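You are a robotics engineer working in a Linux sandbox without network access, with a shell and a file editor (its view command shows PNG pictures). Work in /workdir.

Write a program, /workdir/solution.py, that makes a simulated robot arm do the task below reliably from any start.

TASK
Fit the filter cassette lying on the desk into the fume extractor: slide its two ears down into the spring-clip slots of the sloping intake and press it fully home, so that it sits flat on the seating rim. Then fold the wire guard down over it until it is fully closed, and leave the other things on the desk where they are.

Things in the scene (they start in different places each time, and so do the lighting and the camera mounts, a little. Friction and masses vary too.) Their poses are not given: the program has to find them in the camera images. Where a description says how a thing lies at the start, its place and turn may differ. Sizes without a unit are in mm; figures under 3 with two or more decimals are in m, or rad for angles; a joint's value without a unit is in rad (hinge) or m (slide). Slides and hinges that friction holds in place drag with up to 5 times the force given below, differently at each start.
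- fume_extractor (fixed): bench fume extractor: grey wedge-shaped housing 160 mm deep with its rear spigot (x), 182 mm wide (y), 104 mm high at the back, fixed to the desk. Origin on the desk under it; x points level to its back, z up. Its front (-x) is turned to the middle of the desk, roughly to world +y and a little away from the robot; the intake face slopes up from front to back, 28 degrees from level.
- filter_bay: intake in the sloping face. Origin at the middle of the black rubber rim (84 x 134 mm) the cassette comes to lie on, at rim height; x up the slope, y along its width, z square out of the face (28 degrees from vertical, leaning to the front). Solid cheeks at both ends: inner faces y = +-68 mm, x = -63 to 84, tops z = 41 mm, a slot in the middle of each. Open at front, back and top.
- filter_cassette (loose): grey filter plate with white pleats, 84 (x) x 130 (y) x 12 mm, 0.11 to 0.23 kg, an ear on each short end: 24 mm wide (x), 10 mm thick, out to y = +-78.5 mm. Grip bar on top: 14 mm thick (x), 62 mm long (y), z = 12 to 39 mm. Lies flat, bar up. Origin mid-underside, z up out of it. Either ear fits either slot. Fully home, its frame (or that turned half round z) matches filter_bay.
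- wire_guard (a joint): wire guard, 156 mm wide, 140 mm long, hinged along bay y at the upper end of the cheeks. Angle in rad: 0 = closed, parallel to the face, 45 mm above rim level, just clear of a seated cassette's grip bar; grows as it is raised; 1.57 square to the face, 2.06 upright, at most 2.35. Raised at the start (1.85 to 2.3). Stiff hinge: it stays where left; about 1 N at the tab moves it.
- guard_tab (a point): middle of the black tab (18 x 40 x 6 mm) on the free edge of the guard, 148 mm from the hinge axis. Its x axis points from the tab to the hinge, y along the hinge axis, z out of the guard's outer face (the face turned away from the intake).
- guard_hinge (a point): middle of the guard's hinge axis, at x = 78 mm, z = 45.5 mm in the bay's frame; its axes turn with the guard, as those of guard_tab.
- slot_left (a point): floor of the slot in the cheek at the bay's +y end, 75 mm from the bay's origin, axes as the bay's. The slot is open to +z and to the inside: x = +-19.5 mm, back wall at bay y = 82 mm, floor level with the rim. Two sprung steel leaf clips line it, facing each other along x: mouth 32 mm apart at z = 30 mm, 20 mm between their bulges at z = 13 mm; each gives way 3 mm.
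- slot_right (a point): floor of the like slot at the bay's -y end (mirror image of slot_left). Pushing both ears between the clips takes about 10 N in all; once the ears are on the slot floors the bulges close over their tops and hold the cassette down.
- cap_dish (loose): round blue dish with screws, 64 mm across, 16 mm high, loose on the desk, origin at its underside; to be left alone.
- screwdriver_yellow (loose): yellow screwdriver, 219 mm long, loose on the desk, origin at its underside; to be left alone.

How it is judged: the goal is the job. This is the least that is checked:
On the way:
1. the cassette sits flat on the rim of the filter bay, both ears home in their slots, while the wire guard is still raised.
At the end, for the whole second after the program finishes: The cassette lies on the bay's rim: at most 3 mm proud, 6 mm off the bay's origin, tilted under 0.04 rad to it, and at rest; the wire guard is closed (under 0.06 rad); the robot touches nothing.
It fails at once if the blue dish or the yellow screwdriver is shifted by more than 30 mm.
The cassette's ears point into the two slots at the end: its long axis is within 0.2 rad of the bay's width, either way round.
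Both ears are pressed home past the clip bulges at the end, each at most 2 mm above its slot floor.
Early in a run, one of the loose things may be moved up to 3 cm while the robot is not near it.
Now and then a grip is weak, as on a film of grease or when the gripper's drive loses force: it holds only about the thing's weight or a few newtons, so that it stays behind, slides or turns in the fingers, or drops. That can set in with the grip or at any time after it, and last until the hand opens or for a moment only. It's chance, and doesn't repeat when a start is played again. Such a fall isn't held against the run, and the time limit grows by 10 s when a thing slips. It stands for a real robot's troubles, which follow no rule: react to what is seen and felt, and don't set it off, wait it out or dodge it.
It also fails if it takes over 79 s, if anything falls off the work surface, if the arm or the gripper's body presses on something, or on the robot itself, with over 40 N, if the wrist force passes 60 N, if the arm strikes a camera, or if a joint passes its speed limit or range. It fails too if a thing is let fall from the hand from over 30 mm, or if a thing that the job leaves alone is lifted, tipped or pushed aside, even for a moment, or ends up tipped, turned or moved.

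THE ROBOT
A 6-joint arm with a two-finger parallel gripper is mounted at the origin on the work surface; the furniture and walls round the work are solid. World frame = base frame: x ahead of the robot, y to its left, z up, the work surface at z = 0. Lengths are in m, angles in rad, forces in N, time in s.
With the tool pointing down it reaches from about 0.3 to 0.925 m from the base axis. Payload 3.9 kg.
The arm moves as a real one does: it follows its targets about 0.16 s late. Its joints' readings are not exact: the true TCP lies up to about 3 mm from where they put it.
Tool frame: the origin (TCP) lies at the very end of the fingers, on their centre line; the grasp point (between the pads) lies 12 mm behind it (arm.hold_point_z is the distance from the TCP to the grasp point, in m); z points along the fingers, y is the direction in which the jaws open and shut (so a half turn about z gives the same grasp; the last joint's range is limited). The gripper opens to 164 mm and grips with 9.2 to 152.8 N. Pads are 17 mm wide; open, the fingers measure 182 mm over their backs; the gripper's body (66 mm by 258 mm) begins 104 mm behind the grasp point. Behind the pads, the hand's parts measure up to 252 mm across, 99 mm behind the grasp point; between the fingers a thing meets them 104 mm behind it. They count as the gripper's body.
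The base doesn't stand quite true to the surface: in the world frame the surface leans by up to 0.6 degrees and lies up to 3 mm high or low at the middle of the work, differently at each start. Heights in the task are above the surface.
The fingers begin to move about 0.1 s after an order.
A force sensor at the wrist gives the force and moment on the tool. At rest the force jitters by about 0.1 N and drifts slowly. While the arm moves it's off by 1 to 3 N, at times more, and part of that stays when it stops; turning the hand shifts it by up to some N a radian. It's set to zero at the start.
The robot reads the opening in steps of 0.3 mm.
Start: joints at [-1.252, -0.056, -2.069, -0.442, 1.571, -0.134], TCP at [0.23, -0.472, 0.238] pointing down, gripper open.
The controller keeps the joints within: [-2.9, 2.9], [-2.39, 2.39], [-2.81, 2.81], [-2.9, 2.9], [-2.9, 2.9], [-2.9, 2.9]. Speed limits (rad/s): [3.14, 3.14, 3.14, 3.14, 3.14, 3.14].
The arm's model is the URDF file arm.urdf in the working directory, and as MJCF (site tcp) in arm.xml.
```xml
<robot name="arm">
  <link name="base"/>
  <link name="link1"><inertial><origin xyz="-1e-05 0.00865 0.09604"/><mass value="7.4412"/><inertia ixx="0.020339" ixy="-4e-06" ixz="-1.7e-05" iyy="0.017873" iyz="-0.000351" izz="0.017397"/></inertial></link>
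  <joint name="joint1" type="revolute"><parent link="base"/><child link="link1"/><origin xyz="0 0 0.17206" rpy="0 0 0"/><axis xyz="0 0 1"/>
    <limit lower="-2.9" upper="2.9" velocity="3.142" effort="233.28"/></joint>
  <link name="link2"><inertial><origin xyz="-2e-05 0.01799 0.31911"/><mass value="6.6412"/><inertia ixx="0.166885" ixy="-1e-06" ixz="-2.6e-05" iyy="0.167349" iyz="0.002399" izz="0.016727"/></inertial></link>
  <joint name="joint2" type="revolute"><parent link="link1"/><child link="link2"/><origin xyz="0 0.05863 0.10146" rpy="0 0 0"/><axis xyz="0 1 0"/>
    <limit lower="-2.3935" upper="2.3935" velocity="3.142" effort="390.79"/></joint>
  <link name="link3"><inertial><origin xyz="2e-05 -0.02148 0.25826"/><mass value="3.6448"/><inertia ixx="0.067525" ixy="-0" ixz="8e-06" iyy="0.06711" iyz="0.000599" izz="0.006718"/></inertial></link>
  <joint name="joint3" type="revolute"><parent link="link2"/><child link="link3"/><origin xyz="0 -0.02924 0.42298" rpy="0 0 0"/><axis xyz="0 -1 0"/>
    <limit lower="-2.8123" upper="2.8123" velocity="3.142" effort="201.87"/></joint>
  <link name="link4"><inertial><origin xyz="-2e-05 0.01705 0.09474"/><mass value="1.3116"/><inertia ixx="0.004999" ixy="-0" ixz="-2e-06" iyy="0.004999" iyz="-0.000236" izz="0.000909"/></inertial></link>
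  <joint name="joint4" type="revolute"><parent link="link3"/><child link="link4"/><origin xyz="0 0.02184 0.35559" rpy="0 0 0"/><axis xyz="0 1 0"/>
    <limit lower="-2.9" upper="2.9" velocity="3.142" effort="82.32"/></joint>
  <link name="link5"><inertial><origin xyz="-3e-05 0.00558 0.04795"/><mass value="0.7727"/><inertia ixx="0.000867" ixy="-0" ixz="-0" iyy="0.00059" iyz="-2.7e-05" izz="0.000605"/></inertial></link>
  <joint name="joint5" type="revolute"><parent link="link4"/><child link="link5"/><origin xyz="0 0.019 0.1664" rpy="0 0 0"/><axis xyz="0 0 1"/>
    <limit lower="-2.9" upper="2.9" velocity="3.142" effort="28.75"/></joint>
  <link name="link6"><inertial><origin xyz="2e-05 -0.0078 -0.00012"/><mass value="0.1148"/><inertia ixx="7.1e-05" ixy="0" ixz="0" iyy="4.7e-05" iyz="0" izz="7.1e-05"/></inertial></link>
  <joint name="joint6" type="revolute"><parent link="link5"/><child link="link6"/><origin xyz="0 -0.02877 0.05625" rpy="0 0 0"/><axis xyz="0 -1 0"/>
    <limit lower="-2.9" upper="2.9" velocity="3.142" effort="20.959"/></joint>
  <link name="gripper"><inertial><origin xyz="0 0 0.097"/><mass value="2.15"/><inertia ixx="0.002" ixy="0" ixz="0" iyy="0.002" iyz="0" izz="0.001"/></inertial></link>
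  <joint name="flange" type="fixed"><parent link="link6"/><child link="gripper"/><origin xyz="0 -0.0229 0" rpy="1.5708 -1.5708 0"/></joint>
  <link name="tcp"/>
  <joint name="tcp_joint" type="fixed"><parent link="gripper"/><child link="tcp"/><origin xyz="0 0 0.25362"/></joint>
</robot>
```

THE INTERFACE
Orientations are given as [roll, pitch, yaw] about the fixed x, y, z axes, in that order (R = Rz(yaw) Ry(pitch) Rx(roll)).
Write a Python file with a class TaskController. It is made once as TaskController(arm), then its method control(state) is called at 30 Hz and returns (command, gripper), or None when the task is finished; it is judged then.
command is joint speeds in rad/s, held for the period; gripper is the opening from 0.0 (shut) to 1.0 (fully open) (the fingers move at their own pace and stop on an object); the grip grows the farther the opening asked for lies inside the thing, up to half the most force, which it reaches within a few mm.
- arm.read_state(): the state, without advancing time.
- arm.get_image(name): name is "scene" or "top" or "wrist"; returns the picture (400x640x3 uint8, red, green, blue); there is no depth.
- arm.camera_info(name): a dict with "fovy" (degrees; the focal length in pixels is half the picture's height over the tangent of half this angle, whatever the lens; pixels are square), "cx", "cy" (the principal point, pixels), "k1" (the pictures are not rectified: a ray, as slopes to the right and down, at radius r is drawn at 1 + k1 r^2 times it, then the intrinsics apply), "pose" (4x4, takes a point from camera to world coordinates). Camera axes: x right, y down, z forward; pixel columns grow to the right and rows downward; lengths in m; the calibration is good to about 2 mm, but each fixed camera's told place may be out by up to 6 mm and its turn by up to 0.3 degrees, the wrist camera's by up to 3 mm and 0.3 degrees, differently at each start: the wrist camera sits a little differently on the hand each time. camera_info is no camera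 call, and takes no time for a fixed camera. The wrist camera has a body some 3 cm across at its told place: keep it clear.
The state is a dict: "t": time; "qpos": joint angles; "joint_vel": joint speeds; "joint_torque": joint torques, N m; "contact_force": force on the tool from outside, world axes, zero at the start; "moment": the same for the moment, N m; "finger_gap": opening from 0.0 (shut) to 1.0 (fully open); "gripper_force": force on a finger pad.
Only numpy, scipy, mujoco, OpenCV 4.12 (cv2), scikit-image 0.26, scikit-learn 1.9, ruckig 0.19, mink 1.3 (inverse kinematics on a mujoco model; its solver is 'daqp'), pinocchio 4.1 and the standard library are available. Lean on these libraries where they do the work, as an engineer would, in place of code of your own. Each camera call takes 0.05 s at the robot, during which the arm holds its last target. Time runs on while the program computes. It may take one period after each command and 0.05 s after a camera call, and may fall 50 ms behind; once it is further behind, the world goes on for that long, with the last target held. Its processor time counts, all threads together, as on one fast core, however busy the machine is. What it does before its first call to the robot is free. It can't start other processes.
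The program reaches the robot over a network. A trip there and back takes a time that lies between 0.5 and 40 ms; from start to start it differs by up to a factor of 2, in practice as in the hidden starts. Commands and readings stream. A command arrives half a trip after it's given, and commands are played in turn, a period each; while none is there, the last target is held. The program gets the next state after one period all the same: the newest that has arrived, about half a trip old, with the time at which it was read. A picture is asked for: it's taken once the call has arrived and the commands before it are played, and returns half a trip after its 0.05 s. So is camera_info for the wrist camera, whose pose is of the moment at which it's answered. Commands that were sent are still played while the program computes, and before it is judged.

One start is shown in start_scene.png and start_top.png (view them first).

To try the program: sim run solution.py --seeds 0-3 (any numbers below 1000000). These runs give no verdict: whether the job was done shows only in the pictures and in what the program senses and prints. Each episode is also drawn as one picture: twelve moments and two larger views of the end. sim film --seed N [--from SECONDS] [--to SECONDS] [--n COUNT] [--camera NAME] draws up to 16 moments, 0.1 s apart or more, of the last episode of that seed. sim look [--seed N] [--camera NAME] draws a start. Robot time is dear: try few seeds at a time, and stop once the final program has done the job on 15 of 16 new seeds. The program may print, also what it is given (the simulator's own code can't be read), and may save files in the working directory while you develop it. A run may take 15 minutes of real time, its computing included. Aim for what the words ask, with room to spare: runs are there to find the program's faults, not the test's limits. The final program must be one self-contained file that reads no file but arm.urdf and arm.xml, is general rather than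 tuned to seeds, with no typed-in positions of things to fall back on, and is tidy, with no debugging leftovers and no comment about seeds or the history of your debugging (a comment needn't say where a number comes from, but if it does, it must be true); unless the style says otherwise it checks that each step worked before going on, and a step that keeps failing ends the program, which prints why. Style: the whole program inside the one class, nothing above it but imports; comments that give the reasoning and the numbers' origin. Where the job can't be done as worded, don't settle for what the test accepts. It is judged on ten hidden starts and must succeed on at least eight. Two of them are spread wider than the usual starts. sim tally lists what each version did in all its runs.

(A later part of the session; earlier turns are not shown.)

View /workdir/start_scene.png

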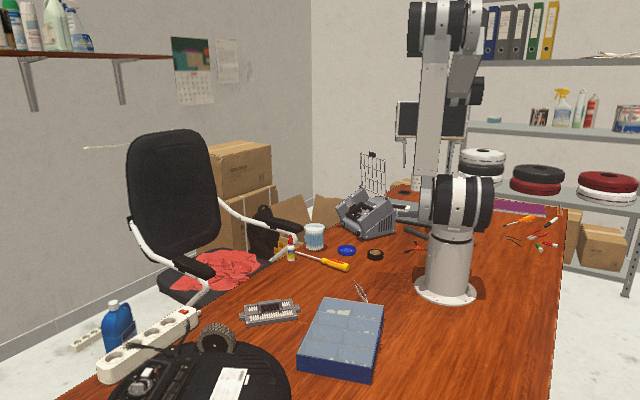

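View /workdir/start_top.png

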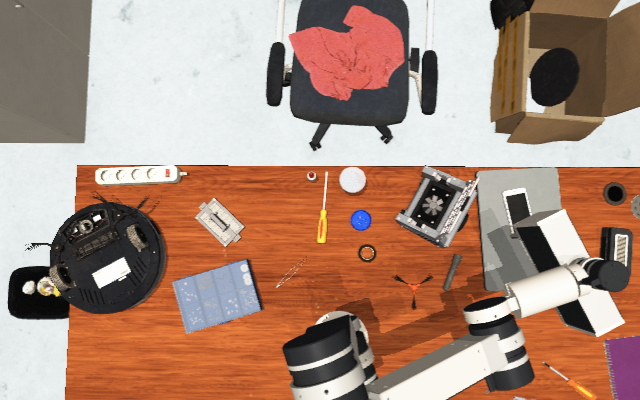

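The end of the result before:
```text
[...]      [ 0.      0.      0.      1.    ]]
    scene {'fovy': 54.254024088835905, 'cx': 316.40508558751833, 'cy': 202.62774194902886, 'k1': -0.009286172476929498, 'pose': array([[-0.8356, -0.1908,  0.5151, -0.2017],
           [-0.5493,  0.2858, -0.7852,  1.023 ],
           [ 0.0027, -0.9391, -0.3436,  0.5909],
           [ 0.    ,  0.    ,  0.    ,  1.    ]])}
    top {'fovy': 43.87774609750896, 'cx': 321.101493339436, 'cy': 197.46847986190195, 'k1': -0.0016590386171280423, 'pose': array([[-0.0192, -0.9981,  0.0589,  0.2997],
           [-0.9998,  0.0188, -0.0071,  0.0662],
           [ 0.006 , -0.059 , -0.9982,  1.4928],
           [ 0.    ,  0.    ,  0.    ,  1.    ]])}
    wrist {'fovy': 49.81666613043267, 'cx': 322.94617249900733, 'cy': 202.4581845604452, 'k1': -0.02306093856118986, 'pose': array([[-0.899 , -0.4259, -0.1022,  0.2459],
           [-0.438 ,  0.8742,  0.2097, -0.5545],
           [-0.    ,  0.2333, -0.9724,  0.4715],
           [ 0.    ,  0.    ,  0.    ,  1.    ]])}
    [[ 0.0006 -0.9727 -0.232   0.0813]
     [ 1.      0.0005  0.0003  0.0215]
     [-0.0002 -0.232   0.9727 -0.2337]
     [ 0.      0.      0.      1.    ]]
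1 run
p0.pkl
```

```bash
cd /workdir; python3 -c "
import cv2,numpy as np
im=[cv2.resize(cv2.imread(f'pics/look_{i}.png')[140:270,180:500],None,fx=4,fy=4,interpolation=cv2.INTER_CUBIC) for i in (1,2,4)]
cv2.imwrite('m.png',np.vstack(im))
"
cat > probe1.py <<'E'
import numpy as np, mujoco, cv2, pickle
from scipy.spatial.transform import Rotation as Ro
np.set_printoptions(precision=4,suppress=True)
def P(R,p):
    T=np.eye(4);T[:3,:3]=R;T[:3,3]=p;return T
def rot(a,v): return Ro.from_euler(a,v).as_matrix()
class TaskController:
    def __init__(s,arm):
        s.arm=arm;s.m=mujoco.MjModel.from_xml_path('arm.xml');s.d=mujoco.MjData(s.m);s.g=s.run();s.grip=1.;s.o=[];s.log=[]
    def fk(s,q):
        s.d.qpos[:]=q;mujoco.mj_kinematics(s.m,s.d);mujoco.mj_comPos(s.m,s.d);return P(s.d.site_xmat[0].reshape(3,3),s.d.site_xpos[0])
    def ik(s,T,q):
        q=q.copy()
        for i in range(100):
            C=s.fk(q);e=np.r_[T[:3,3]-C[:3,3],Ro.from_matrix(T[:3,:3]@C[:3,:3].T).as_rotvec()]
            if abs(e).max()<1e-6:break
            J=np.zeros((6,6));mujoco.mj_jacSite(s.m,s.d,J[:3],J[3:],0)
            dq=np.linalg.solve(J.T@J+1e-5*np.eye(6),J.T@e);q+=dq*min(1,.2/abs(dq).max())
        return q
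    def control(s,st):
        s.st=st
        if not hasattr(s,'q'): s.q=st['qpos'].copy()
        q=next(s.g,None)
        if q is None: pickle.dump((s.o,s.log),open('d/p1.pkl','wb'));return None
        s.log.append((st,q))
        v=(q-s.q)*30;s.q=q;return v,s.grip
    def go(s,T):
        q0=s.q.copy();q1=s.ik(T,q0);n=int(30*max(.8,abs(q1-q0).max()/1.0))
        for i in range(1,n+1):
            u=i/n;yield q0+(q1-q0)*u**3*(10-15*u+6*u*u)
        for i in range(14): yield q1
        s.o.append((s.arm.get_image('wrist'),s.arm.camera_info('wrist'),s.fk(s.st['qpos'])))
        print(s.st['t'],q1,s.st['qpos']-q1,s.st['contact_force'],(np.linalg.inv(s.o[-1][2])@s.o[-1][1]['pose'])[:3,3])
    def run(s):
        B=P(rot('z',-1.62)@rot('y',-np.radians(28)),[.40,-.21,.065])
        D=rot('y',np.pi)
        T=s.fk(s.q);T[2,3]=.36
        yield from s.go(T)
        yield from s.go(P(rot('z',-3.)@D,[.38,-.25,.36]))
        yield from s.go(P(rot('z',-1.62)@D,[.40,-.21,.28]))
        for p in ([0,0,.16],[.02,-.02,.09],[0,0,.07]):
            yield from s.go(B@P(D,p))
        yield from s.go(P(rot('z',-1.62)@D,[.40,-.05,.25]))
        yield from s.go(P(rot('z',-3.)@D,[.42,.35,.15]))
        yield from s.go(P(rot('z',-3.)@D,[.42,.35,.07]))
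        s.grip=.38
        yield from s.go(P(rot('z',-3.)@D,[.44,.35,.06]))
        s.grip=0
        yield from s.go(P(rot('z',-2.2)@D,[.42,.32,.07]))
E
sim run probe1.py --seeds 1
```

View /workdir/m.png

```text
seed 1: ran (18.39 s)
  peaks (forces smoothed over 0.04 s; joint_speed as a share of its limit): {'wrist_N': 4.65, 'joint_speed': 0.59}
  printed:
    1.2583 [-1.2522 -0.135  -1.7819 -0.0748  1.5708 -0.1342] [-0.     -0.      0.0002 -0.0006 -0.     -0.    ] [0.0259 0.3281 0.0335] [ 0.0813  0.0215 -0.2339]
    2.6333 [-0.7369 -0.3091 -1.9113 -0.0314  1.5708 -0.8785] [-0.0008 -0.0001  0.0011 -0.0004  0.0001  0.0003] [ 0.3283  1.167  -0.0091] [ 0.0814  0.0213 -0.2336]
    4.4667 [-0.6395 -0.2859 -2.1244 -0.2676  1.5708 -2.1611] [-0.0001 -0.0006  0.0007 -0.0002 -0.0001  0.0002] [-0.7838  1.9723 -0.1363] [ 0.0813  0.0215 -0.2337]
    5.8333 [-0.1519 -0.2275 -2.4722 -0.7283  1.0849 -1.687 ] [-0.0006 -0.0004  0.001  -0.0002  0.0001 -0.0003] [-0.7982  1.9614 -0.4578] [ 0.0814  0.0215 -0.2337]
    7.2 [-0.2868 -0.0663 -2.6402 -1.1276  1.097  -1.8385] [ 0.0004 -0.0005  0.0008 -0.0002 -0.0002  0.0002] [-0.7016  2.0559 -0.5216] [ 0.0813  0.0215 -0.2337]
    8.575 [-0.2552  0.0797 -2.6295 -1.2467  1.0933 -1.8032] [-0.     -0.0005  0.0006 -0.0004  0.0001 -0.0001] [-0.8422  1.9493 -0.5004] [ 0.0813  0.0215 -0.2337]
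    10.075 [-0.2995 -0.3995 -2.2786 -0.3083  1.5708 -1.8211] [ 0.0003  0.0003  0.0003 -0.0009 -0.0004  0.0003] [-0.701   1.7088 -0.0201] [ 0.0812  0.0214 -0.2339]
    12.875 [ 0.5659  0.1304 -2.1722 -0.7318  1.5708  0.4243] [-0.0002 -0.0004  0.0007 -0.0003  0.0004 -0.0001] [0.4079 1.3948 0.1594] [ 0.0813  0.0214 -0.2337]
    14.2417 [ 0.5659  0.3121 -2.2669 -1.0082  1.5708  0.4243] [ 0.     -0.0006  0.0009 -0.0003  0.     -0.    ] [0.3516 1.4159 0.1489] [ 0.0812  0.0215 -0.2336]
    15.6167 [ 0.5467  0.3629 -2.2315 -1.0236  1.5708  0.4051] [ 0.0001 -0.0004  0.0006 -0.0004 -0.0001  0.    ] [ 0.4407  1.1333 -0.0319] [ 0.0813  0.0215 -0.2337]
    16.9833 [ 0.5177  0.2809 -2.3187 -1.0288  1.5708 -0.4239] [ 0.      0.0001  0.0012 -0.0004 -0.0001  0.0003] [-0.1779  1.6743  0.1715] [ 0.0812  0.0214 -0.2337]
seed 1 drawn, picture: /workdir/pics/film_2_1.png
1 run
```

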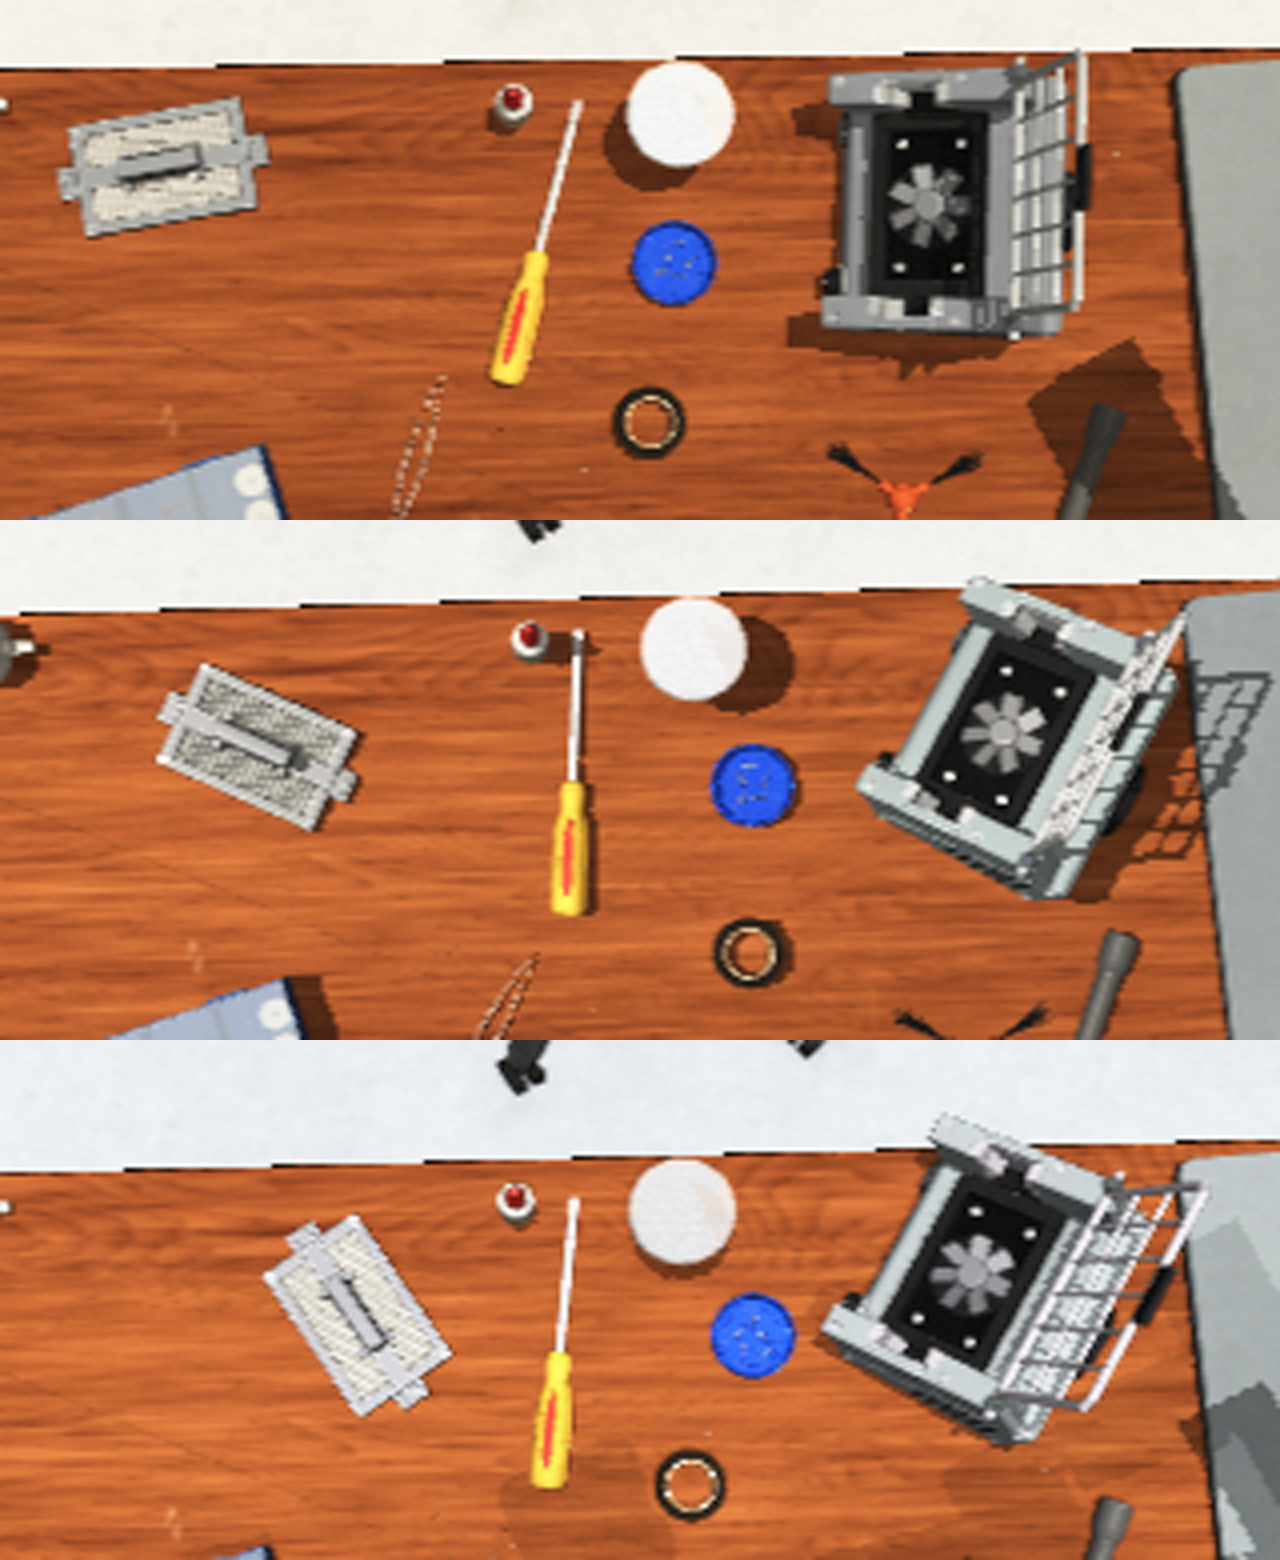

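```bash
cd /workdir; python3 -c "
import cv2,numpy as np,pickle
o,l=pickle.load(open('d/p1.pkl','rb'))
im=[x[0][:,:,::-1] for x in o][1:]
cv2.imwrite('m.png',np.vstack([np.hstack(im[i:i+2]) for i in range(0,10,2)]))
"
```

View /workdir/m.png

View /workdir/pics/film_2_1.png

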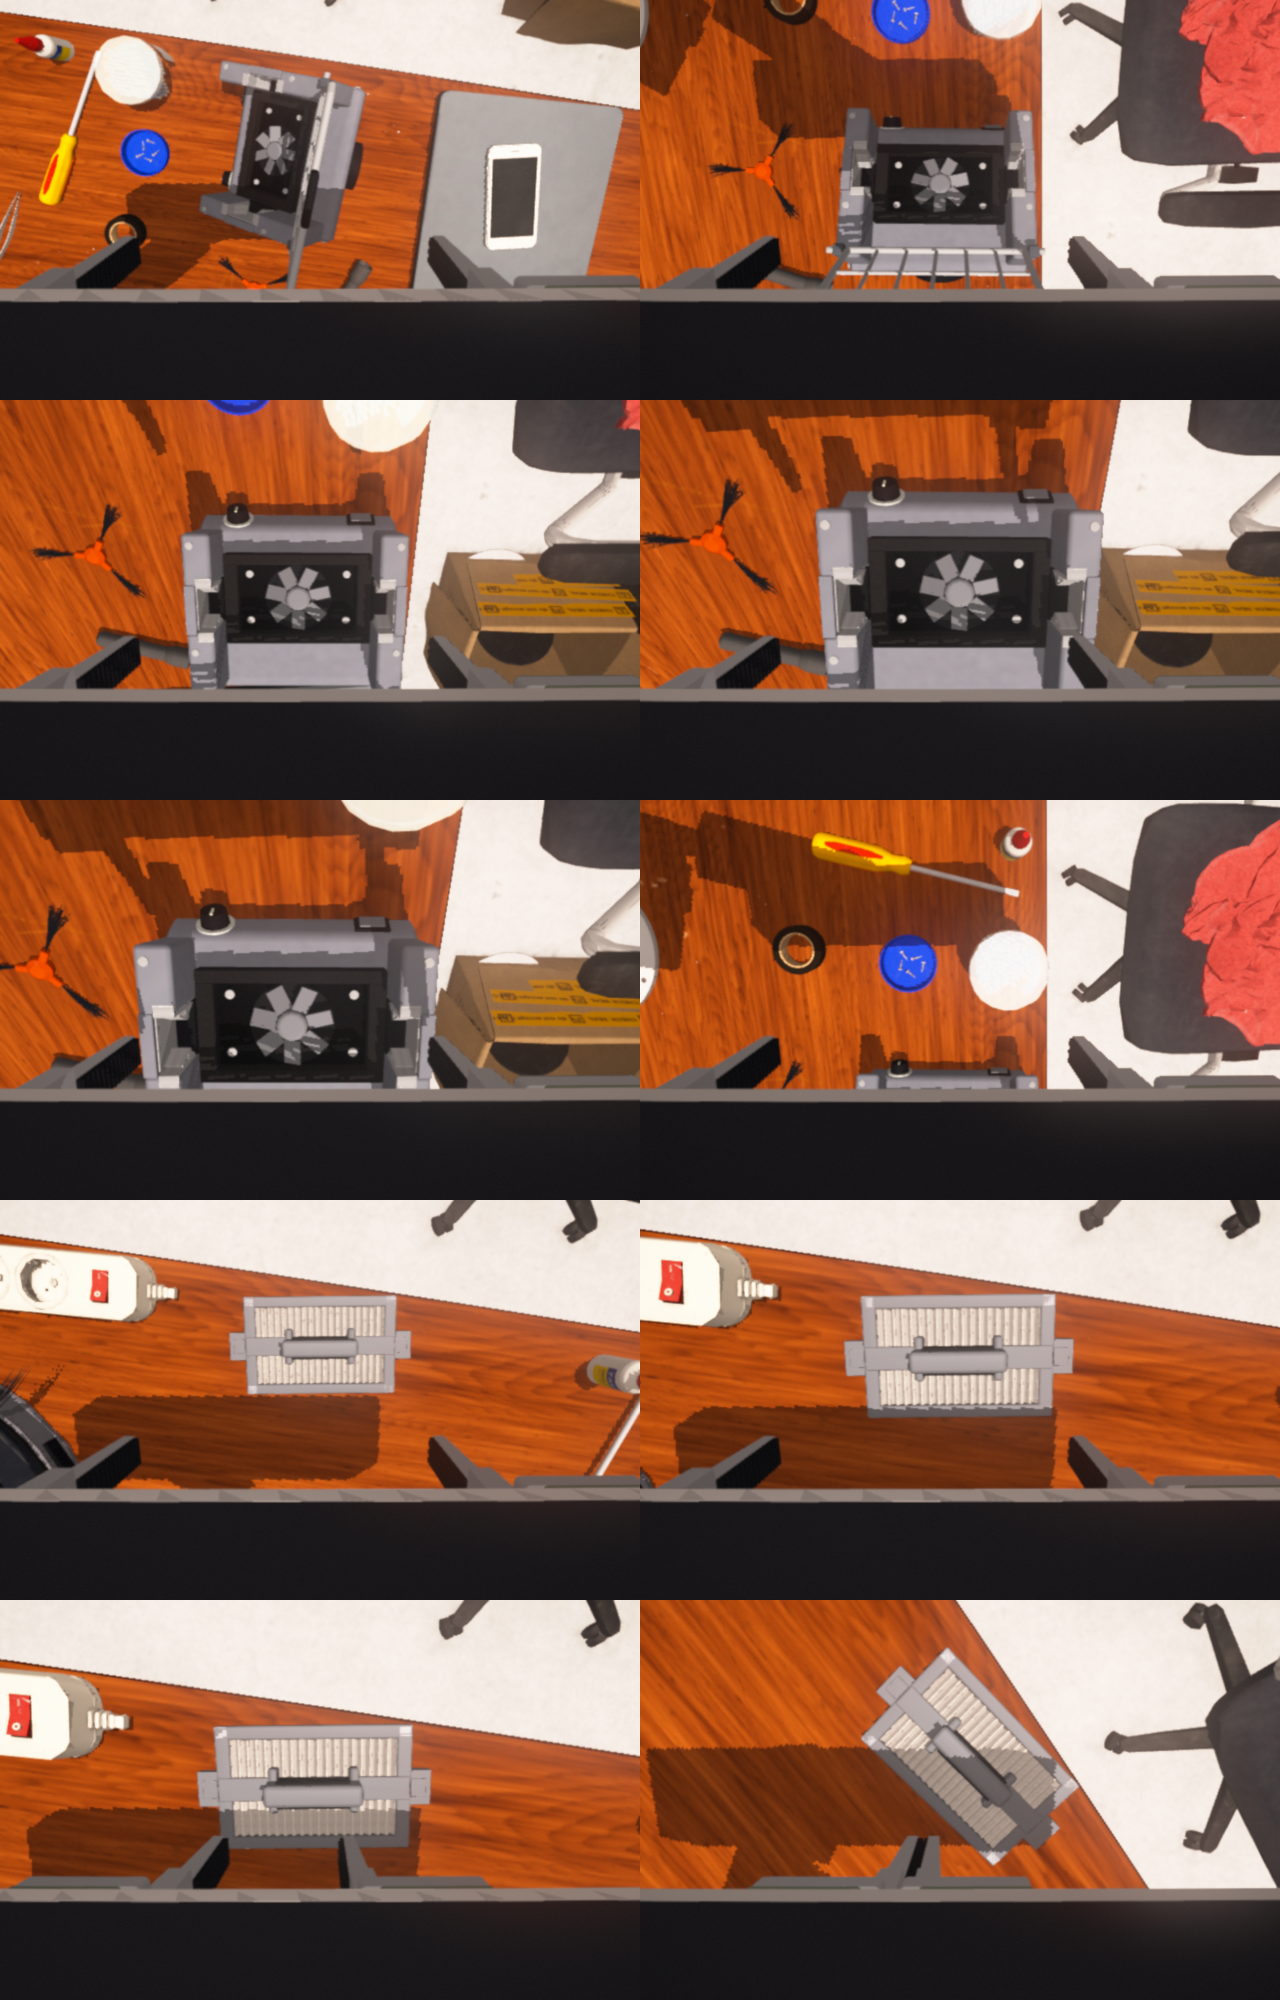

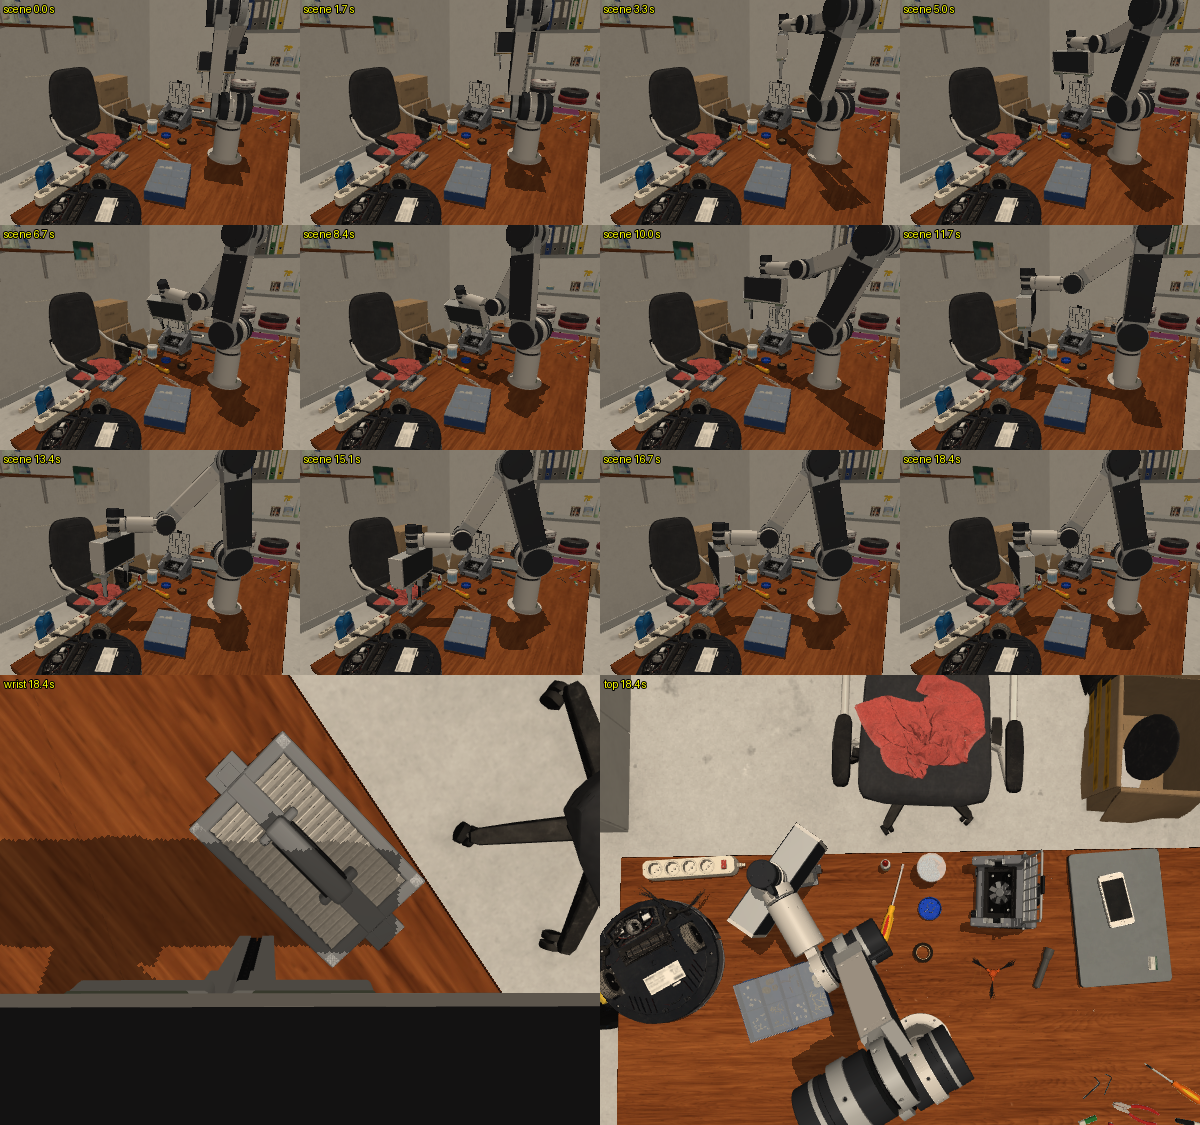

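```bash
cd /workdir; cat > t.py <<'E'
import cv2,numpy as np,pickle
from probe1 import *
o,l=pickle.load(open('d/p1.pkl','rb'))
z=lambda im:cv2.resize(im[:,:,::-1],None,fx=4,fy=4,interpolation=cv2.INTER_CUBIC)
g=lambda im:(255*(im/255.)**.7).astype(np.uint8)
cv2.imwrite('m.png',np.vstack([z(g(o[4][0][70:290,150:490])),z(o[9][0][110:300,120:460])]))
c=TaskController(None)
for x in (.33,.36,.40,.44):
  for y in (-.17,-.21,-.25):
    for yaw in (-1.45,-1.62,-2.2):
      B=P(rot('z',yaw)@rot('y',-np.radians(28)),[x,y,.065])
      r=[]
      for tilt in (0,.2):
        q=np.array([-0.2868,-0.0663,-2.6402,-1.1276,1.097,-1.8385])
        r.append([c.ik(B@P(rot('y',np.pi+tilt),[0,0,h]),q)[2] for h in (.016,.07,.12)])
      print(x,y,yaw,np.ravel(r).round(2))
E
python3 t.py
```

View /workdir/m.png

```text
0.33 -0.17 -1.45 [-2.98 -2.89 -2.77 -2.89 -2.8  -2.7 ]
0.33 -0.17 -1.62 [-2.88 -2.79 -2.67 -2.83 -2.74 -2.64]
0.33 -0.17 -2.2 [-2.57 -2.45 -2.33 -2.64 -2.53 -2.41]
0.33 -0.21 -1.45 [-2.96 -2.91 -2.8  -2.86 -2.8  -2.71]
0.33 -0.21 -1.62 [-2.88 -2.81 -2.7  -2.81 -2.74 -2.64]
0.33 -0.21 -2.2 [-2.57 -2.46 -2.35 -2.63 -2.52 -2.41]
0.33 -0.25 -1.45 [-2.92 -2.91 -2.82 -2.82 -2.78 -2.7 ]
0.33 -0.25 -1.62 [-2.85 -2.81 -2.72 -2.78 -2.72 -2.64]
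0.33 -0.25 -2.2 [-2.56 -2.46 -2.36 -2.6  -2.51 -2.4 ]
0.36 -0.17 -1.45 [-2.88 -2.82 -2.72 -2.81 -2.74 -2.65]
0.36 -0.17 -1.62 [-2.8  -2.72 -2.61 -2.76 -2.68 -2.58]
0.36 -0.17 -2.2 [-2.5  -2.38 -2.26 -2.57 -2.46 -2.35]
0.36 -0.21 -1.45 [-2.87 -2.83 -2.75 -2.78 -2.73 -2.65]
0.36 -0.21 -1.62 [-2.79 -2.73 -2.64 -2.74 -2.67 -2.59]
0.36 -0.21 -2.2 [-2.5  -2.39 -2.28 -2.55 -2.45 -2.35]
0.36 -0.25 -1.45 [-2.83 -2.82 -2.76 -2.75 -2.71 -2.65]
0.36 -0.25 -1.62 [-2.77 -2.73 -2.65 -2.7  -2.65 -2.58]
0.36 -0.25 -2.2 [-2.48 -2.39 -2.28 -2.52 -2.44 -2.34]
0.4 -0.17 -1.45 [-2.76 -2.72 -2.64 -2.7  -2.65 -2.57]
0.4 -0.17 -1.62 [-2.68 -2.62 -2.53 -2.65 -2.59 -2.5 ]
0.4 -0.17 -2.2 [-2.39 -2.28 -2.17 -2.47 -2.37 -2.26]
0.4 -0.21 -1.45 [-2.75 -2.72 -2.66 -2.68 -2.64 -2.57]
0.4 -0.21 -1.62 [-2.68 -2.63 -2.55 -2.63 -2.58 -2.5 ]
0.4 -0.21 -2.2 [-2.39 -2.29 -2.18 -2.45 -2.36 -2.26]
0.4 -0.25 -1.45 [-2.72 -2.72 -2.66 -2.64 -2.62 -2.56]
0.4 -0.25 -1.62 [-2.66 -2.63 -2.56 -2.6  -2.56 -2.5 ]
0.4 -0.25 -2.2 [-2.38 -2.29 -2.18 -2.42 -2.34 -2.24]
0.44 -0.17 -1.45 [-2.65 -2.61 -2.55 -2.59 -2.55 -2.49]
0.44 -0.17 -1.62 [-2.57 -2.52 -2.44 -2.55 -2.49 -2.42]
0.44 -0.17 -2.2 [-2.28 -2.18 -2.07 -2.36 -2.27 -2.16]
0.44 -0.21 -1.45 [-2.64 -2.62 -2.56 -2.57 -2.54 -2.49]
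0.44 -0.21 -1.62 [-2.57 -2.53 -2.46 -2.53 -2.48 -2.42]
0.44 -0.21 -2.2 [-2.28 -2.18 -2.08 -2.35 -2.26 -2.16]
0.44 -0.25 -1.45 [-2.61 -2.61 -2.57 -2.54 -2.52 -2.48]
0.44 -0.25 -1.62 [-2.55 -2.52 -2.46 -2.5  -2.46 -2.41]
0.44 -0.25 -2.2 [-2.27 -2.18 -2.08 -2.32 -2.24 -2.15]
```

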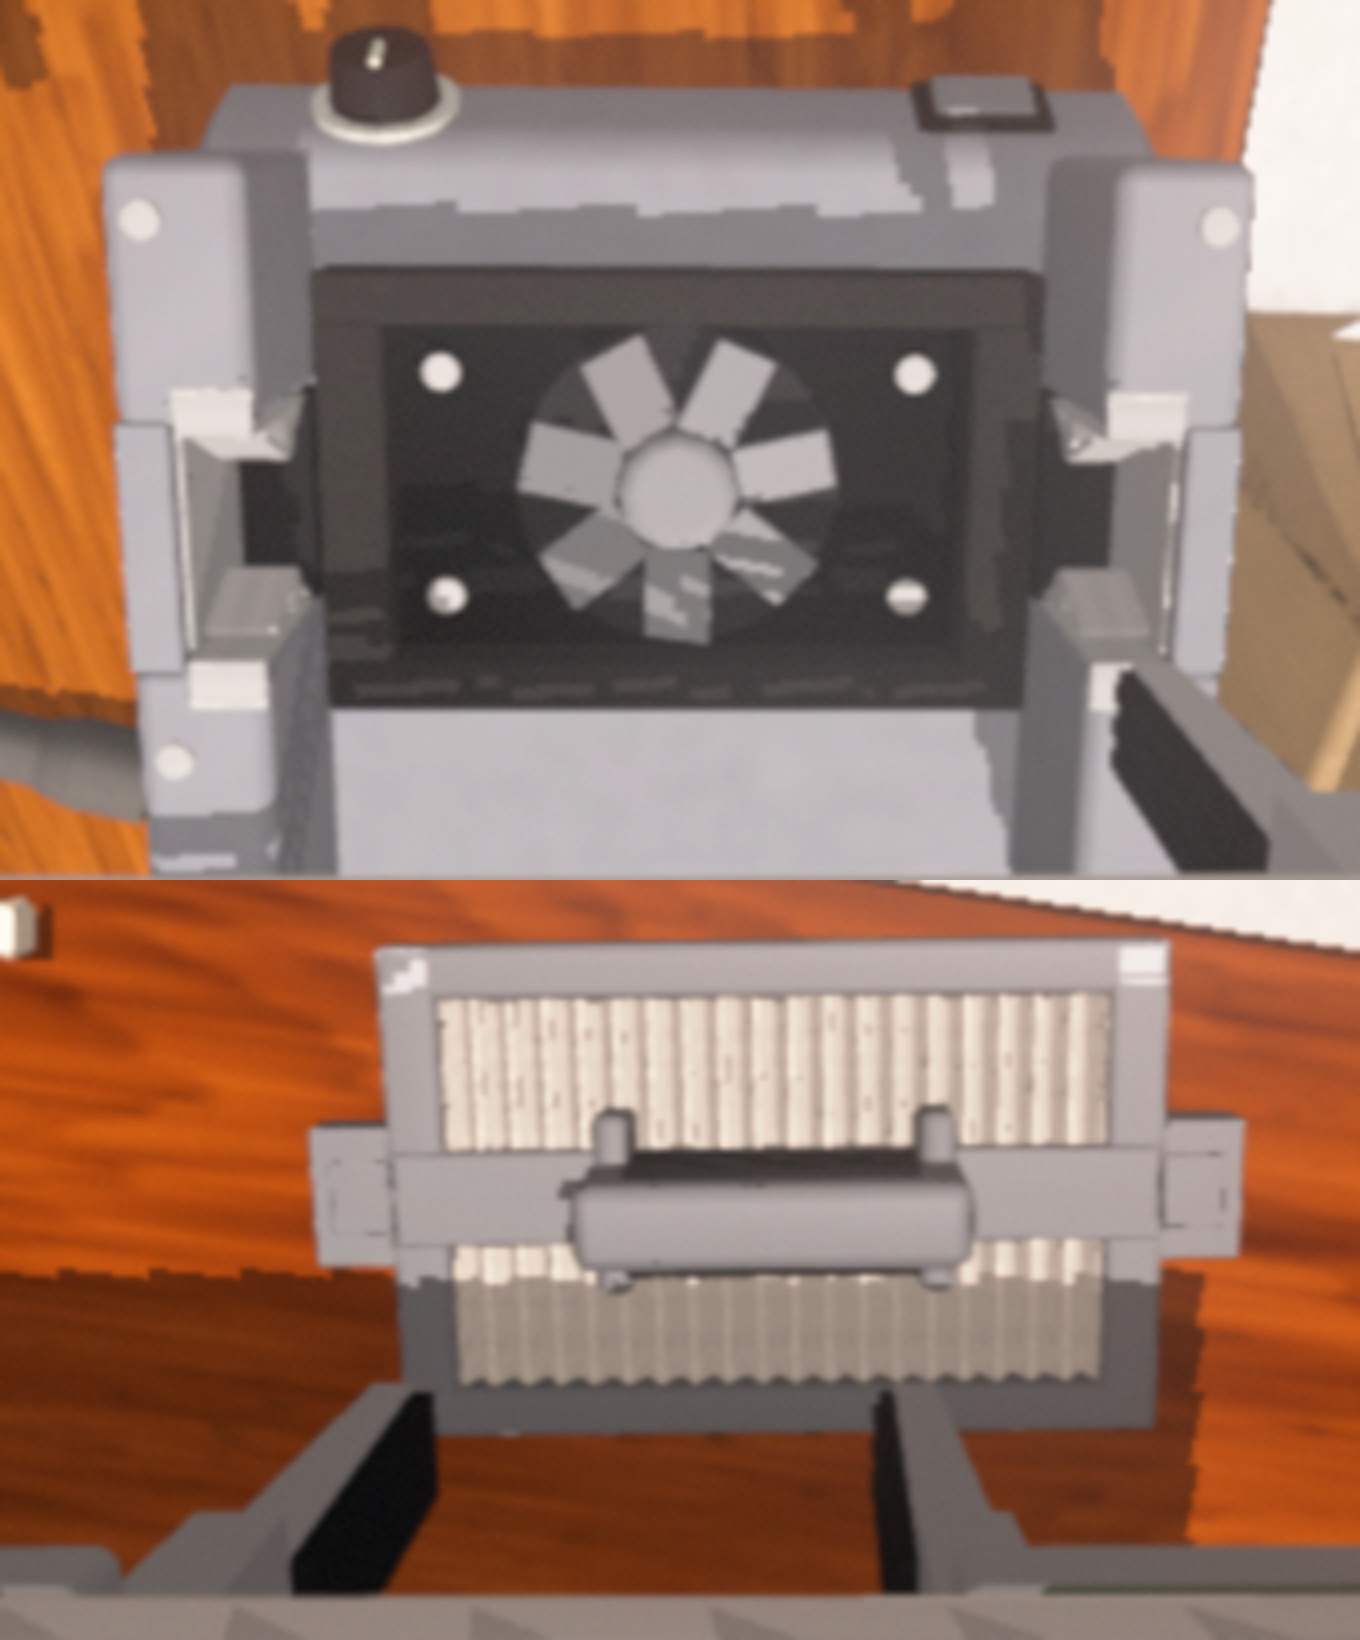

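```bash
cd /workdir; cat > t.py <<'E'
import cv2,numpy as np,pickle
from probe1 import *
from scipy.optimize import least_squares
o,l=pickle.load(open('d/p1.pkl','rb'))
def proj(ci,X):
    T=ci['pose'];c=(X-T[:3,3])@T[:3,:3];s=c[...,:2]/c[...,2:];f=200/np.tan(np.radians(ci['fovy']/2))
    return s*(1+ci['k1']*(s*s).sum(-1,keepdims=True))*f+[ci['cx'],ci['cy']]
def ap(T,X): return X@T[:3,:3].T+T[:3,3]
def hit(ci,uv,B,z):
    return least_squares(lambda p:proj(ci,ap(B,np.r_[p,z]))-uv,[0,0]).x
B=P(rot('z',-1.62)@rot('y',-np.radians(28)),[.40,-.21,.065])
uv=np.array([[440,372],[914,374],[447,596],[907,596],[139,219],[1219,228],[174,762]])/4+[150-.375,70-.375]
X=np.array([np.r_[hit(o[4][1],u,B,z),z] for u,z in zip(uv,[-.004]*4+[.041]*3)]);X=np.vstack([X,X[6]*[1,0,1]+X[5]*[0,1,0]]);print(X)
obs=[]
for k in (1,2,3,4,5):
    g=o[k][0].min(2).astype(np.float32)
    d=cv2.GaussianBlur(g,(0,0),2)-cv2.GaussianBlur(g,(0,0),4)
    for j,u in enumerate(proj(o[k][1],ap(B,X))):
        a,b=u.round().astype(int)
        if b>280 or (k==4 and j==7) :continue
        th=cv2.morphologyEx(g,cv2.MORPH_TOPHAT,np.ones((13,13)))
        w=cv2.GaussianBlur(g,(0,0),1.5)[b-7:b+8,a-7:a+8];i=np.unravel_index(w.argmax(),w.shape);a+=i[1]-7;b+=i[0]-7
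        w=g[b-7:b+8,a-7:a+8];lo=np.median(w);hi=w[6:9,6:9].mean();w=np.clip((w-lo)/(hi-lo)-.25,0,.3);yy,xx=np.mgrid[-7:8,-7:8]
        obs.append((k,j,np.array([a+(w*xx).sum()/w.sum(),b+(w*yy).sum()/w.sum()])))
W=[]
for j in range(8):
    r=least_squares(lambda p:np.concatenate([proj(o[k][1],p)-u for k,jj,u in obs if jj==j and k>1]),ap(B,X[j]));W.append(r.x);print(j,ap(np.linalg.inv(B),r.x)*1000,r.fun.round(1))
def model(p):
    a,b,c,d,e,f=p[6:12]
    return B@P(Ro.from_rotvec(p[3:6]).as_matrix(),p[:3]),np.array([[-a,-b,c],[-a,b,c],[a,-b,c],[a,b,c],[d,-e,.0415],[d,e,.0415],[f,-e,.0415],[f,e,.0415]])
def res(p):
    T,M=model(p);return np.concatenate([proj(o[k][1],ap(T,M[j]))-u for k,j,u in obs if k>1])
r=least_squares(res,np.r_[np.zeros(6),.022,.045,-.004,-.05,.085,.04],loss='soft_l1',f_scale=.3);print(r.x*1000,r.fun.std());T,M=model(r.x);print(T,Ro.from_matrix(T[:3,:3]).as_euler('xyz',degrees=True))
print([ (proj(o[k][1],ap(T,M[j]))-u).round(1) for k,j,u in obs if k==1])
def draw(im,ci,T,segs):
    for a,b in segs:
        u=(proj(ci,ap(T,np.array([a,b])/1000))+.5)*4-.5
        cv2.line(im,tuple(u[0].round().astype(int)),tuple(u[1].round().astype(int)),(0,255,0),1)
def rect(x0,x1,y0,y1,z): 
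    c=[(x0,y0,z),(x1,y0,z),(x1,y1,z),(x0,y1,z)];return [(c[i],c[i-1]) for i in range(4)]
z=lambda im:cv2.resize(im[:,:,::-1],None,fx=4,fy=4,interpolation=cv2.INTER_CUBIC)
a=z(o[4][0]);draw(a,o[4][1],T,rect(-42,42,-67,67,0)+rect(-63,84,68,91,41)+rect(-63,84,-68,-91,41)+rect(-19.5,19.5,-82,82,41)+rect(-10,10,-82,82,13))
uv=(np.array([[376,948],[1169,940],[1244,1121],[1239,1254],[310,1127],[318,1266],[1154,1425]])-[0,880])/4+[120-.375,110-.375]
M=np.array([[42,65,12],[42,-65,12],[12,-78.5,10],[-12,-78.5,10],[12,78.5,10],[-12,78.5,10],[-42,-65,12]])/1000
r=least_squares(lambda p:(proj(o[9][1],ap(P(rot('z',p[3]),p[:3]),M))-uv).ravel(),[.44,.35,0,.14]);print(r.x,r.fun)
C=P(rot('z',r.x[3]),r.x[:3])
b=z(o[9][0]);draw(b,o[9][1],C,rect(-42,42,-65,65,12)+rect(-12,12,-78.5,78.5,10)+rect(-7,7,-31,31,39)+rect(8,33,-55,55,12)+rect(-8,-33,-55,55,12))
for u in ([440,999],[1108,993],[446,1150],[1108,1143],[452,1247],[1103,1238],[460,1384],[1100,1375]): print(hit(o[9][1],(np.array(u)-[0,880])/4+[120-.375,110-.375],C,.012)*1000)
cv2.imwrite('m.png',np.vstack([a[280:1160,600:1960],b[440:1200,480:1840]]))
E
python3 t.py
```

View /workdir/m.png

```text
[[-0.014  -0.0463 -0.004 ]
 [-0.0136  0.0446 -0.004 ]
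 [ 0.0305 -0.0464 -0.004 ]
 [ 0.0306  0.0445 -0.004 ]
 [-0.0455 -0.0878  0.041 ]
 [-0.044   0.0877  0.041 ]
 [ 0.0481 -0.0887  0.041 ]
 [ 0.0481  0.0877  0.041 ]]
0 [-14.7338 -45.7442   0.9701] [ 1.2  0.2  0.1 -0.3 -0.4  0.1 -0.6  0.1]
1 [-14.1707  43.9284   0.4434] [ 1.2 -0.1  0.1 -0.3 -0.3  0.1 -0.6  0.2]
2 [ 28.7768 -45.748    1.5385] [ 1.1  0.2  0.2 -0.3 -0.4  0.1 -0.6  0.1]
3 [29.3988 43.609   0.3159] [ 1.2 -0.1  0.1 -0.3 -0.3  0.1 -0.7  0.2]
4 [-46.0242 -83.8007  54.6722] [ 1.3  0.4  0.3 -0.3 -0.5  0.  -0.6  0.1]
5 [-44.8226  84.2731  53.3646] [ 1.4 -0.3  0.4 -0.3 -0.3 -0.1 -0.9  0.4]
6 [ 42.9559 -84.5251  55.471 ] [ 0.7  0.1  0.  -0.3 -0.6  0.2]
7 [45.8893 84.1407 62.1072] [ 3.4 -0.3 -3.1 -0. ]
[  7.1737  -0.6176  13.1032 -13.0543  -9.6305  -7.8273  21.7625  44.7624
 -12.28   -52.2002  83.9783  36.8153] 1.1517310609507365
[[-0.051   0.998   0.0366  0.3994]
 [-0.8769 -0.0622  0.4766 -0.2102]
 [ 0.478  -0.0078  0.8783  0.0799]
 [ 0.      0.      0.      1.    ]] [ -0.508  -28.5538 -93.3256]
[array([ 2.7, -1.6]), array([ 2.6, -1.6]), array([ 2.3, -1.6]), array([ 2.7, -1.6]), array([-18.1,  -1.4]), array([-1.7, -2.6]), array([-1.7,  0.6]), array([-8.5, -3.7])]
[ 0.4657  0.3384 -0.0022  0.153 ] [-0.3075 -0.2166  0.6095 -0.4451 -0.2967 -0.8091 -0.6637  0.6421  0.0006
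  0.2063  0.7153  0.041  -0.0655  0.6344]
[33.4509 54.8229]
[ 33.2235 -54.8871]
[ 8.2977 55.3216]
[  8.2798 -55.5798]
[-8.4036 55.2991]
[ -8.0292 -55.1933]
[-32.7647  55.3642]
[-32.32   -55.3586]
```

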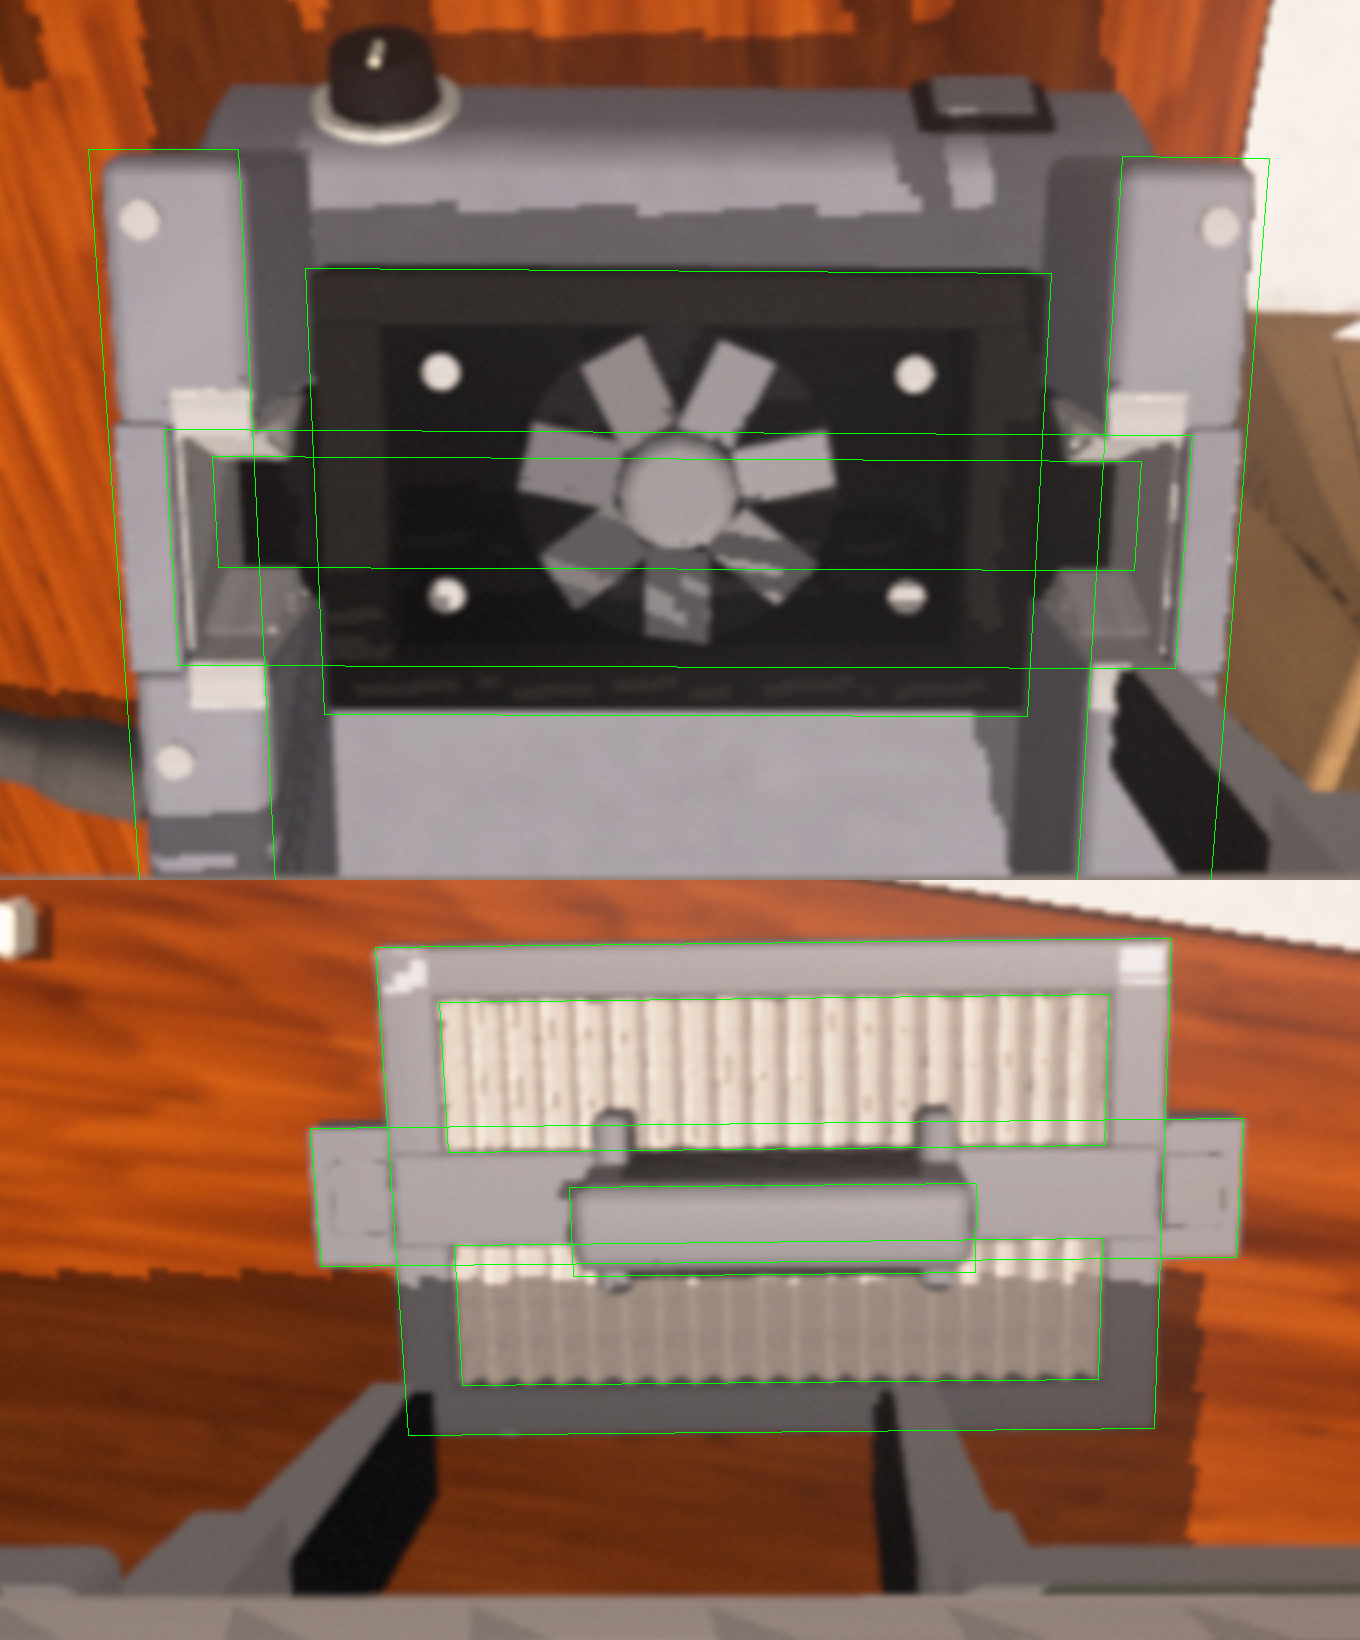

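```bash
cd /workdir; sed -n '1,/^W=\[\]/p' t.py > t2.py; cat >> t2.py <<'E'
obs=[x for x in obs if x[1]!=7 and not(x[0]==1 and x[1]>3)]
def cam(k,p): 
    c=dict(o[k][1]);c['pose']=c['pose']@P(Ro.from_rotvec(p[15:18]).as_matrix(),p[12:15]);return c
def model(p):
    a,b,c,d,e,f=p[6:12];h=p[18]
    return B@P(Ro.from_rotvec(p[3:6]).as_matrix(),p[:3]),np.array([[-a,-b,c],[-a,b,c],[a,-b,c],[a,b,c],[d,-e,h],[d,e,h],[f,-e,h],[f,e,h]])
def res(p):
    T,M=model(p);return np.concatenate([proj(cam(k,p),ap(T,M[j]))-u for k,j,u in obs]+[p[12:15]/.002*.2,p[15:18]/.004*.2,[(p[18]-.0415)*1e3]])
r=least_squares(res,np.r_[np.zeros(6),.022,.045,-.004,-.05,.085,.04,np.zeros(6),.04],loss='soft_l1',f_scale=.3);print(r.x*1000,r.fun.std());T,M=model(r.x);print(T,Ro.from_matrix(T[:3,:3]).as_euler('xyz',degrees=True))
for n,u,z in [('rim back',[680,709],0),('rim front',[680,268],0),('rim front',[680,268],-.004),('rim inner',[385,326],0),('rim inner',[975,328],0),('floor',[243,510],0),('floor',[1111,510],0),('wall',[115,425],.041),('wall',[1240,430],.041),('wall',[135,670],.041),('cheek',[180,155],.041)]:
    print(n,hit(cam(4,r.x),np.array(u)/4+[150-.375,70-.375],T,z)*1000)
E
python3 t2.py
```

```text
[[-0.014  -0.0463 -0.004 ]
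 [-0.0136  0.0446 -0.004 ]
 [ 0.0305 -0.0464 -0.004 ]
 [ 0.0306  0.0445 -0.004 ]
 [-0.0455 -0.0878  0.041 ]
 [-0.044   0.0877  0.041 ]
 [ 0.0481 -0.0887  0.041 ]
 [ 0.0481  0.0877  0.041 ]]
[  6.2746  -0.929   14.0668 -10.2666   0.45    -8.8096  21.8085  44.845
 -12.0759 -52.6438  84.1446  36.2828  -3.6367   0.6944  -2.1211   4.0958
   9.9088   2.8948  41.5   ] 0.17926052734308462
[[-0.0522  0.9981  0.0333  0.3991]
 [-0.8816 -0.0618  0.4679 -0.2089]
 [ 0.4691 -0.0049  0.8831  0.0804]
 [ 0.      0.      0.      1.    ]] [ -0.32   -27.9756 -93.3908]
rim back [41.0273  0.5044]
rim front [-42.473   -0.0344]
rim front [-42.156    0.0261]
rim inner [-31.7634 -53.2682]
rim inner [-32.0065  53.7467]
floor [  2.3743 -80.5689]
floor [ 1.8431 80.8593]
wall [-20.522  -90.1886]
wall [-20.4986  89.7512]
wall [ 20.1965 -89.699 ]
cheek [-62.5196 -77.4682]
```

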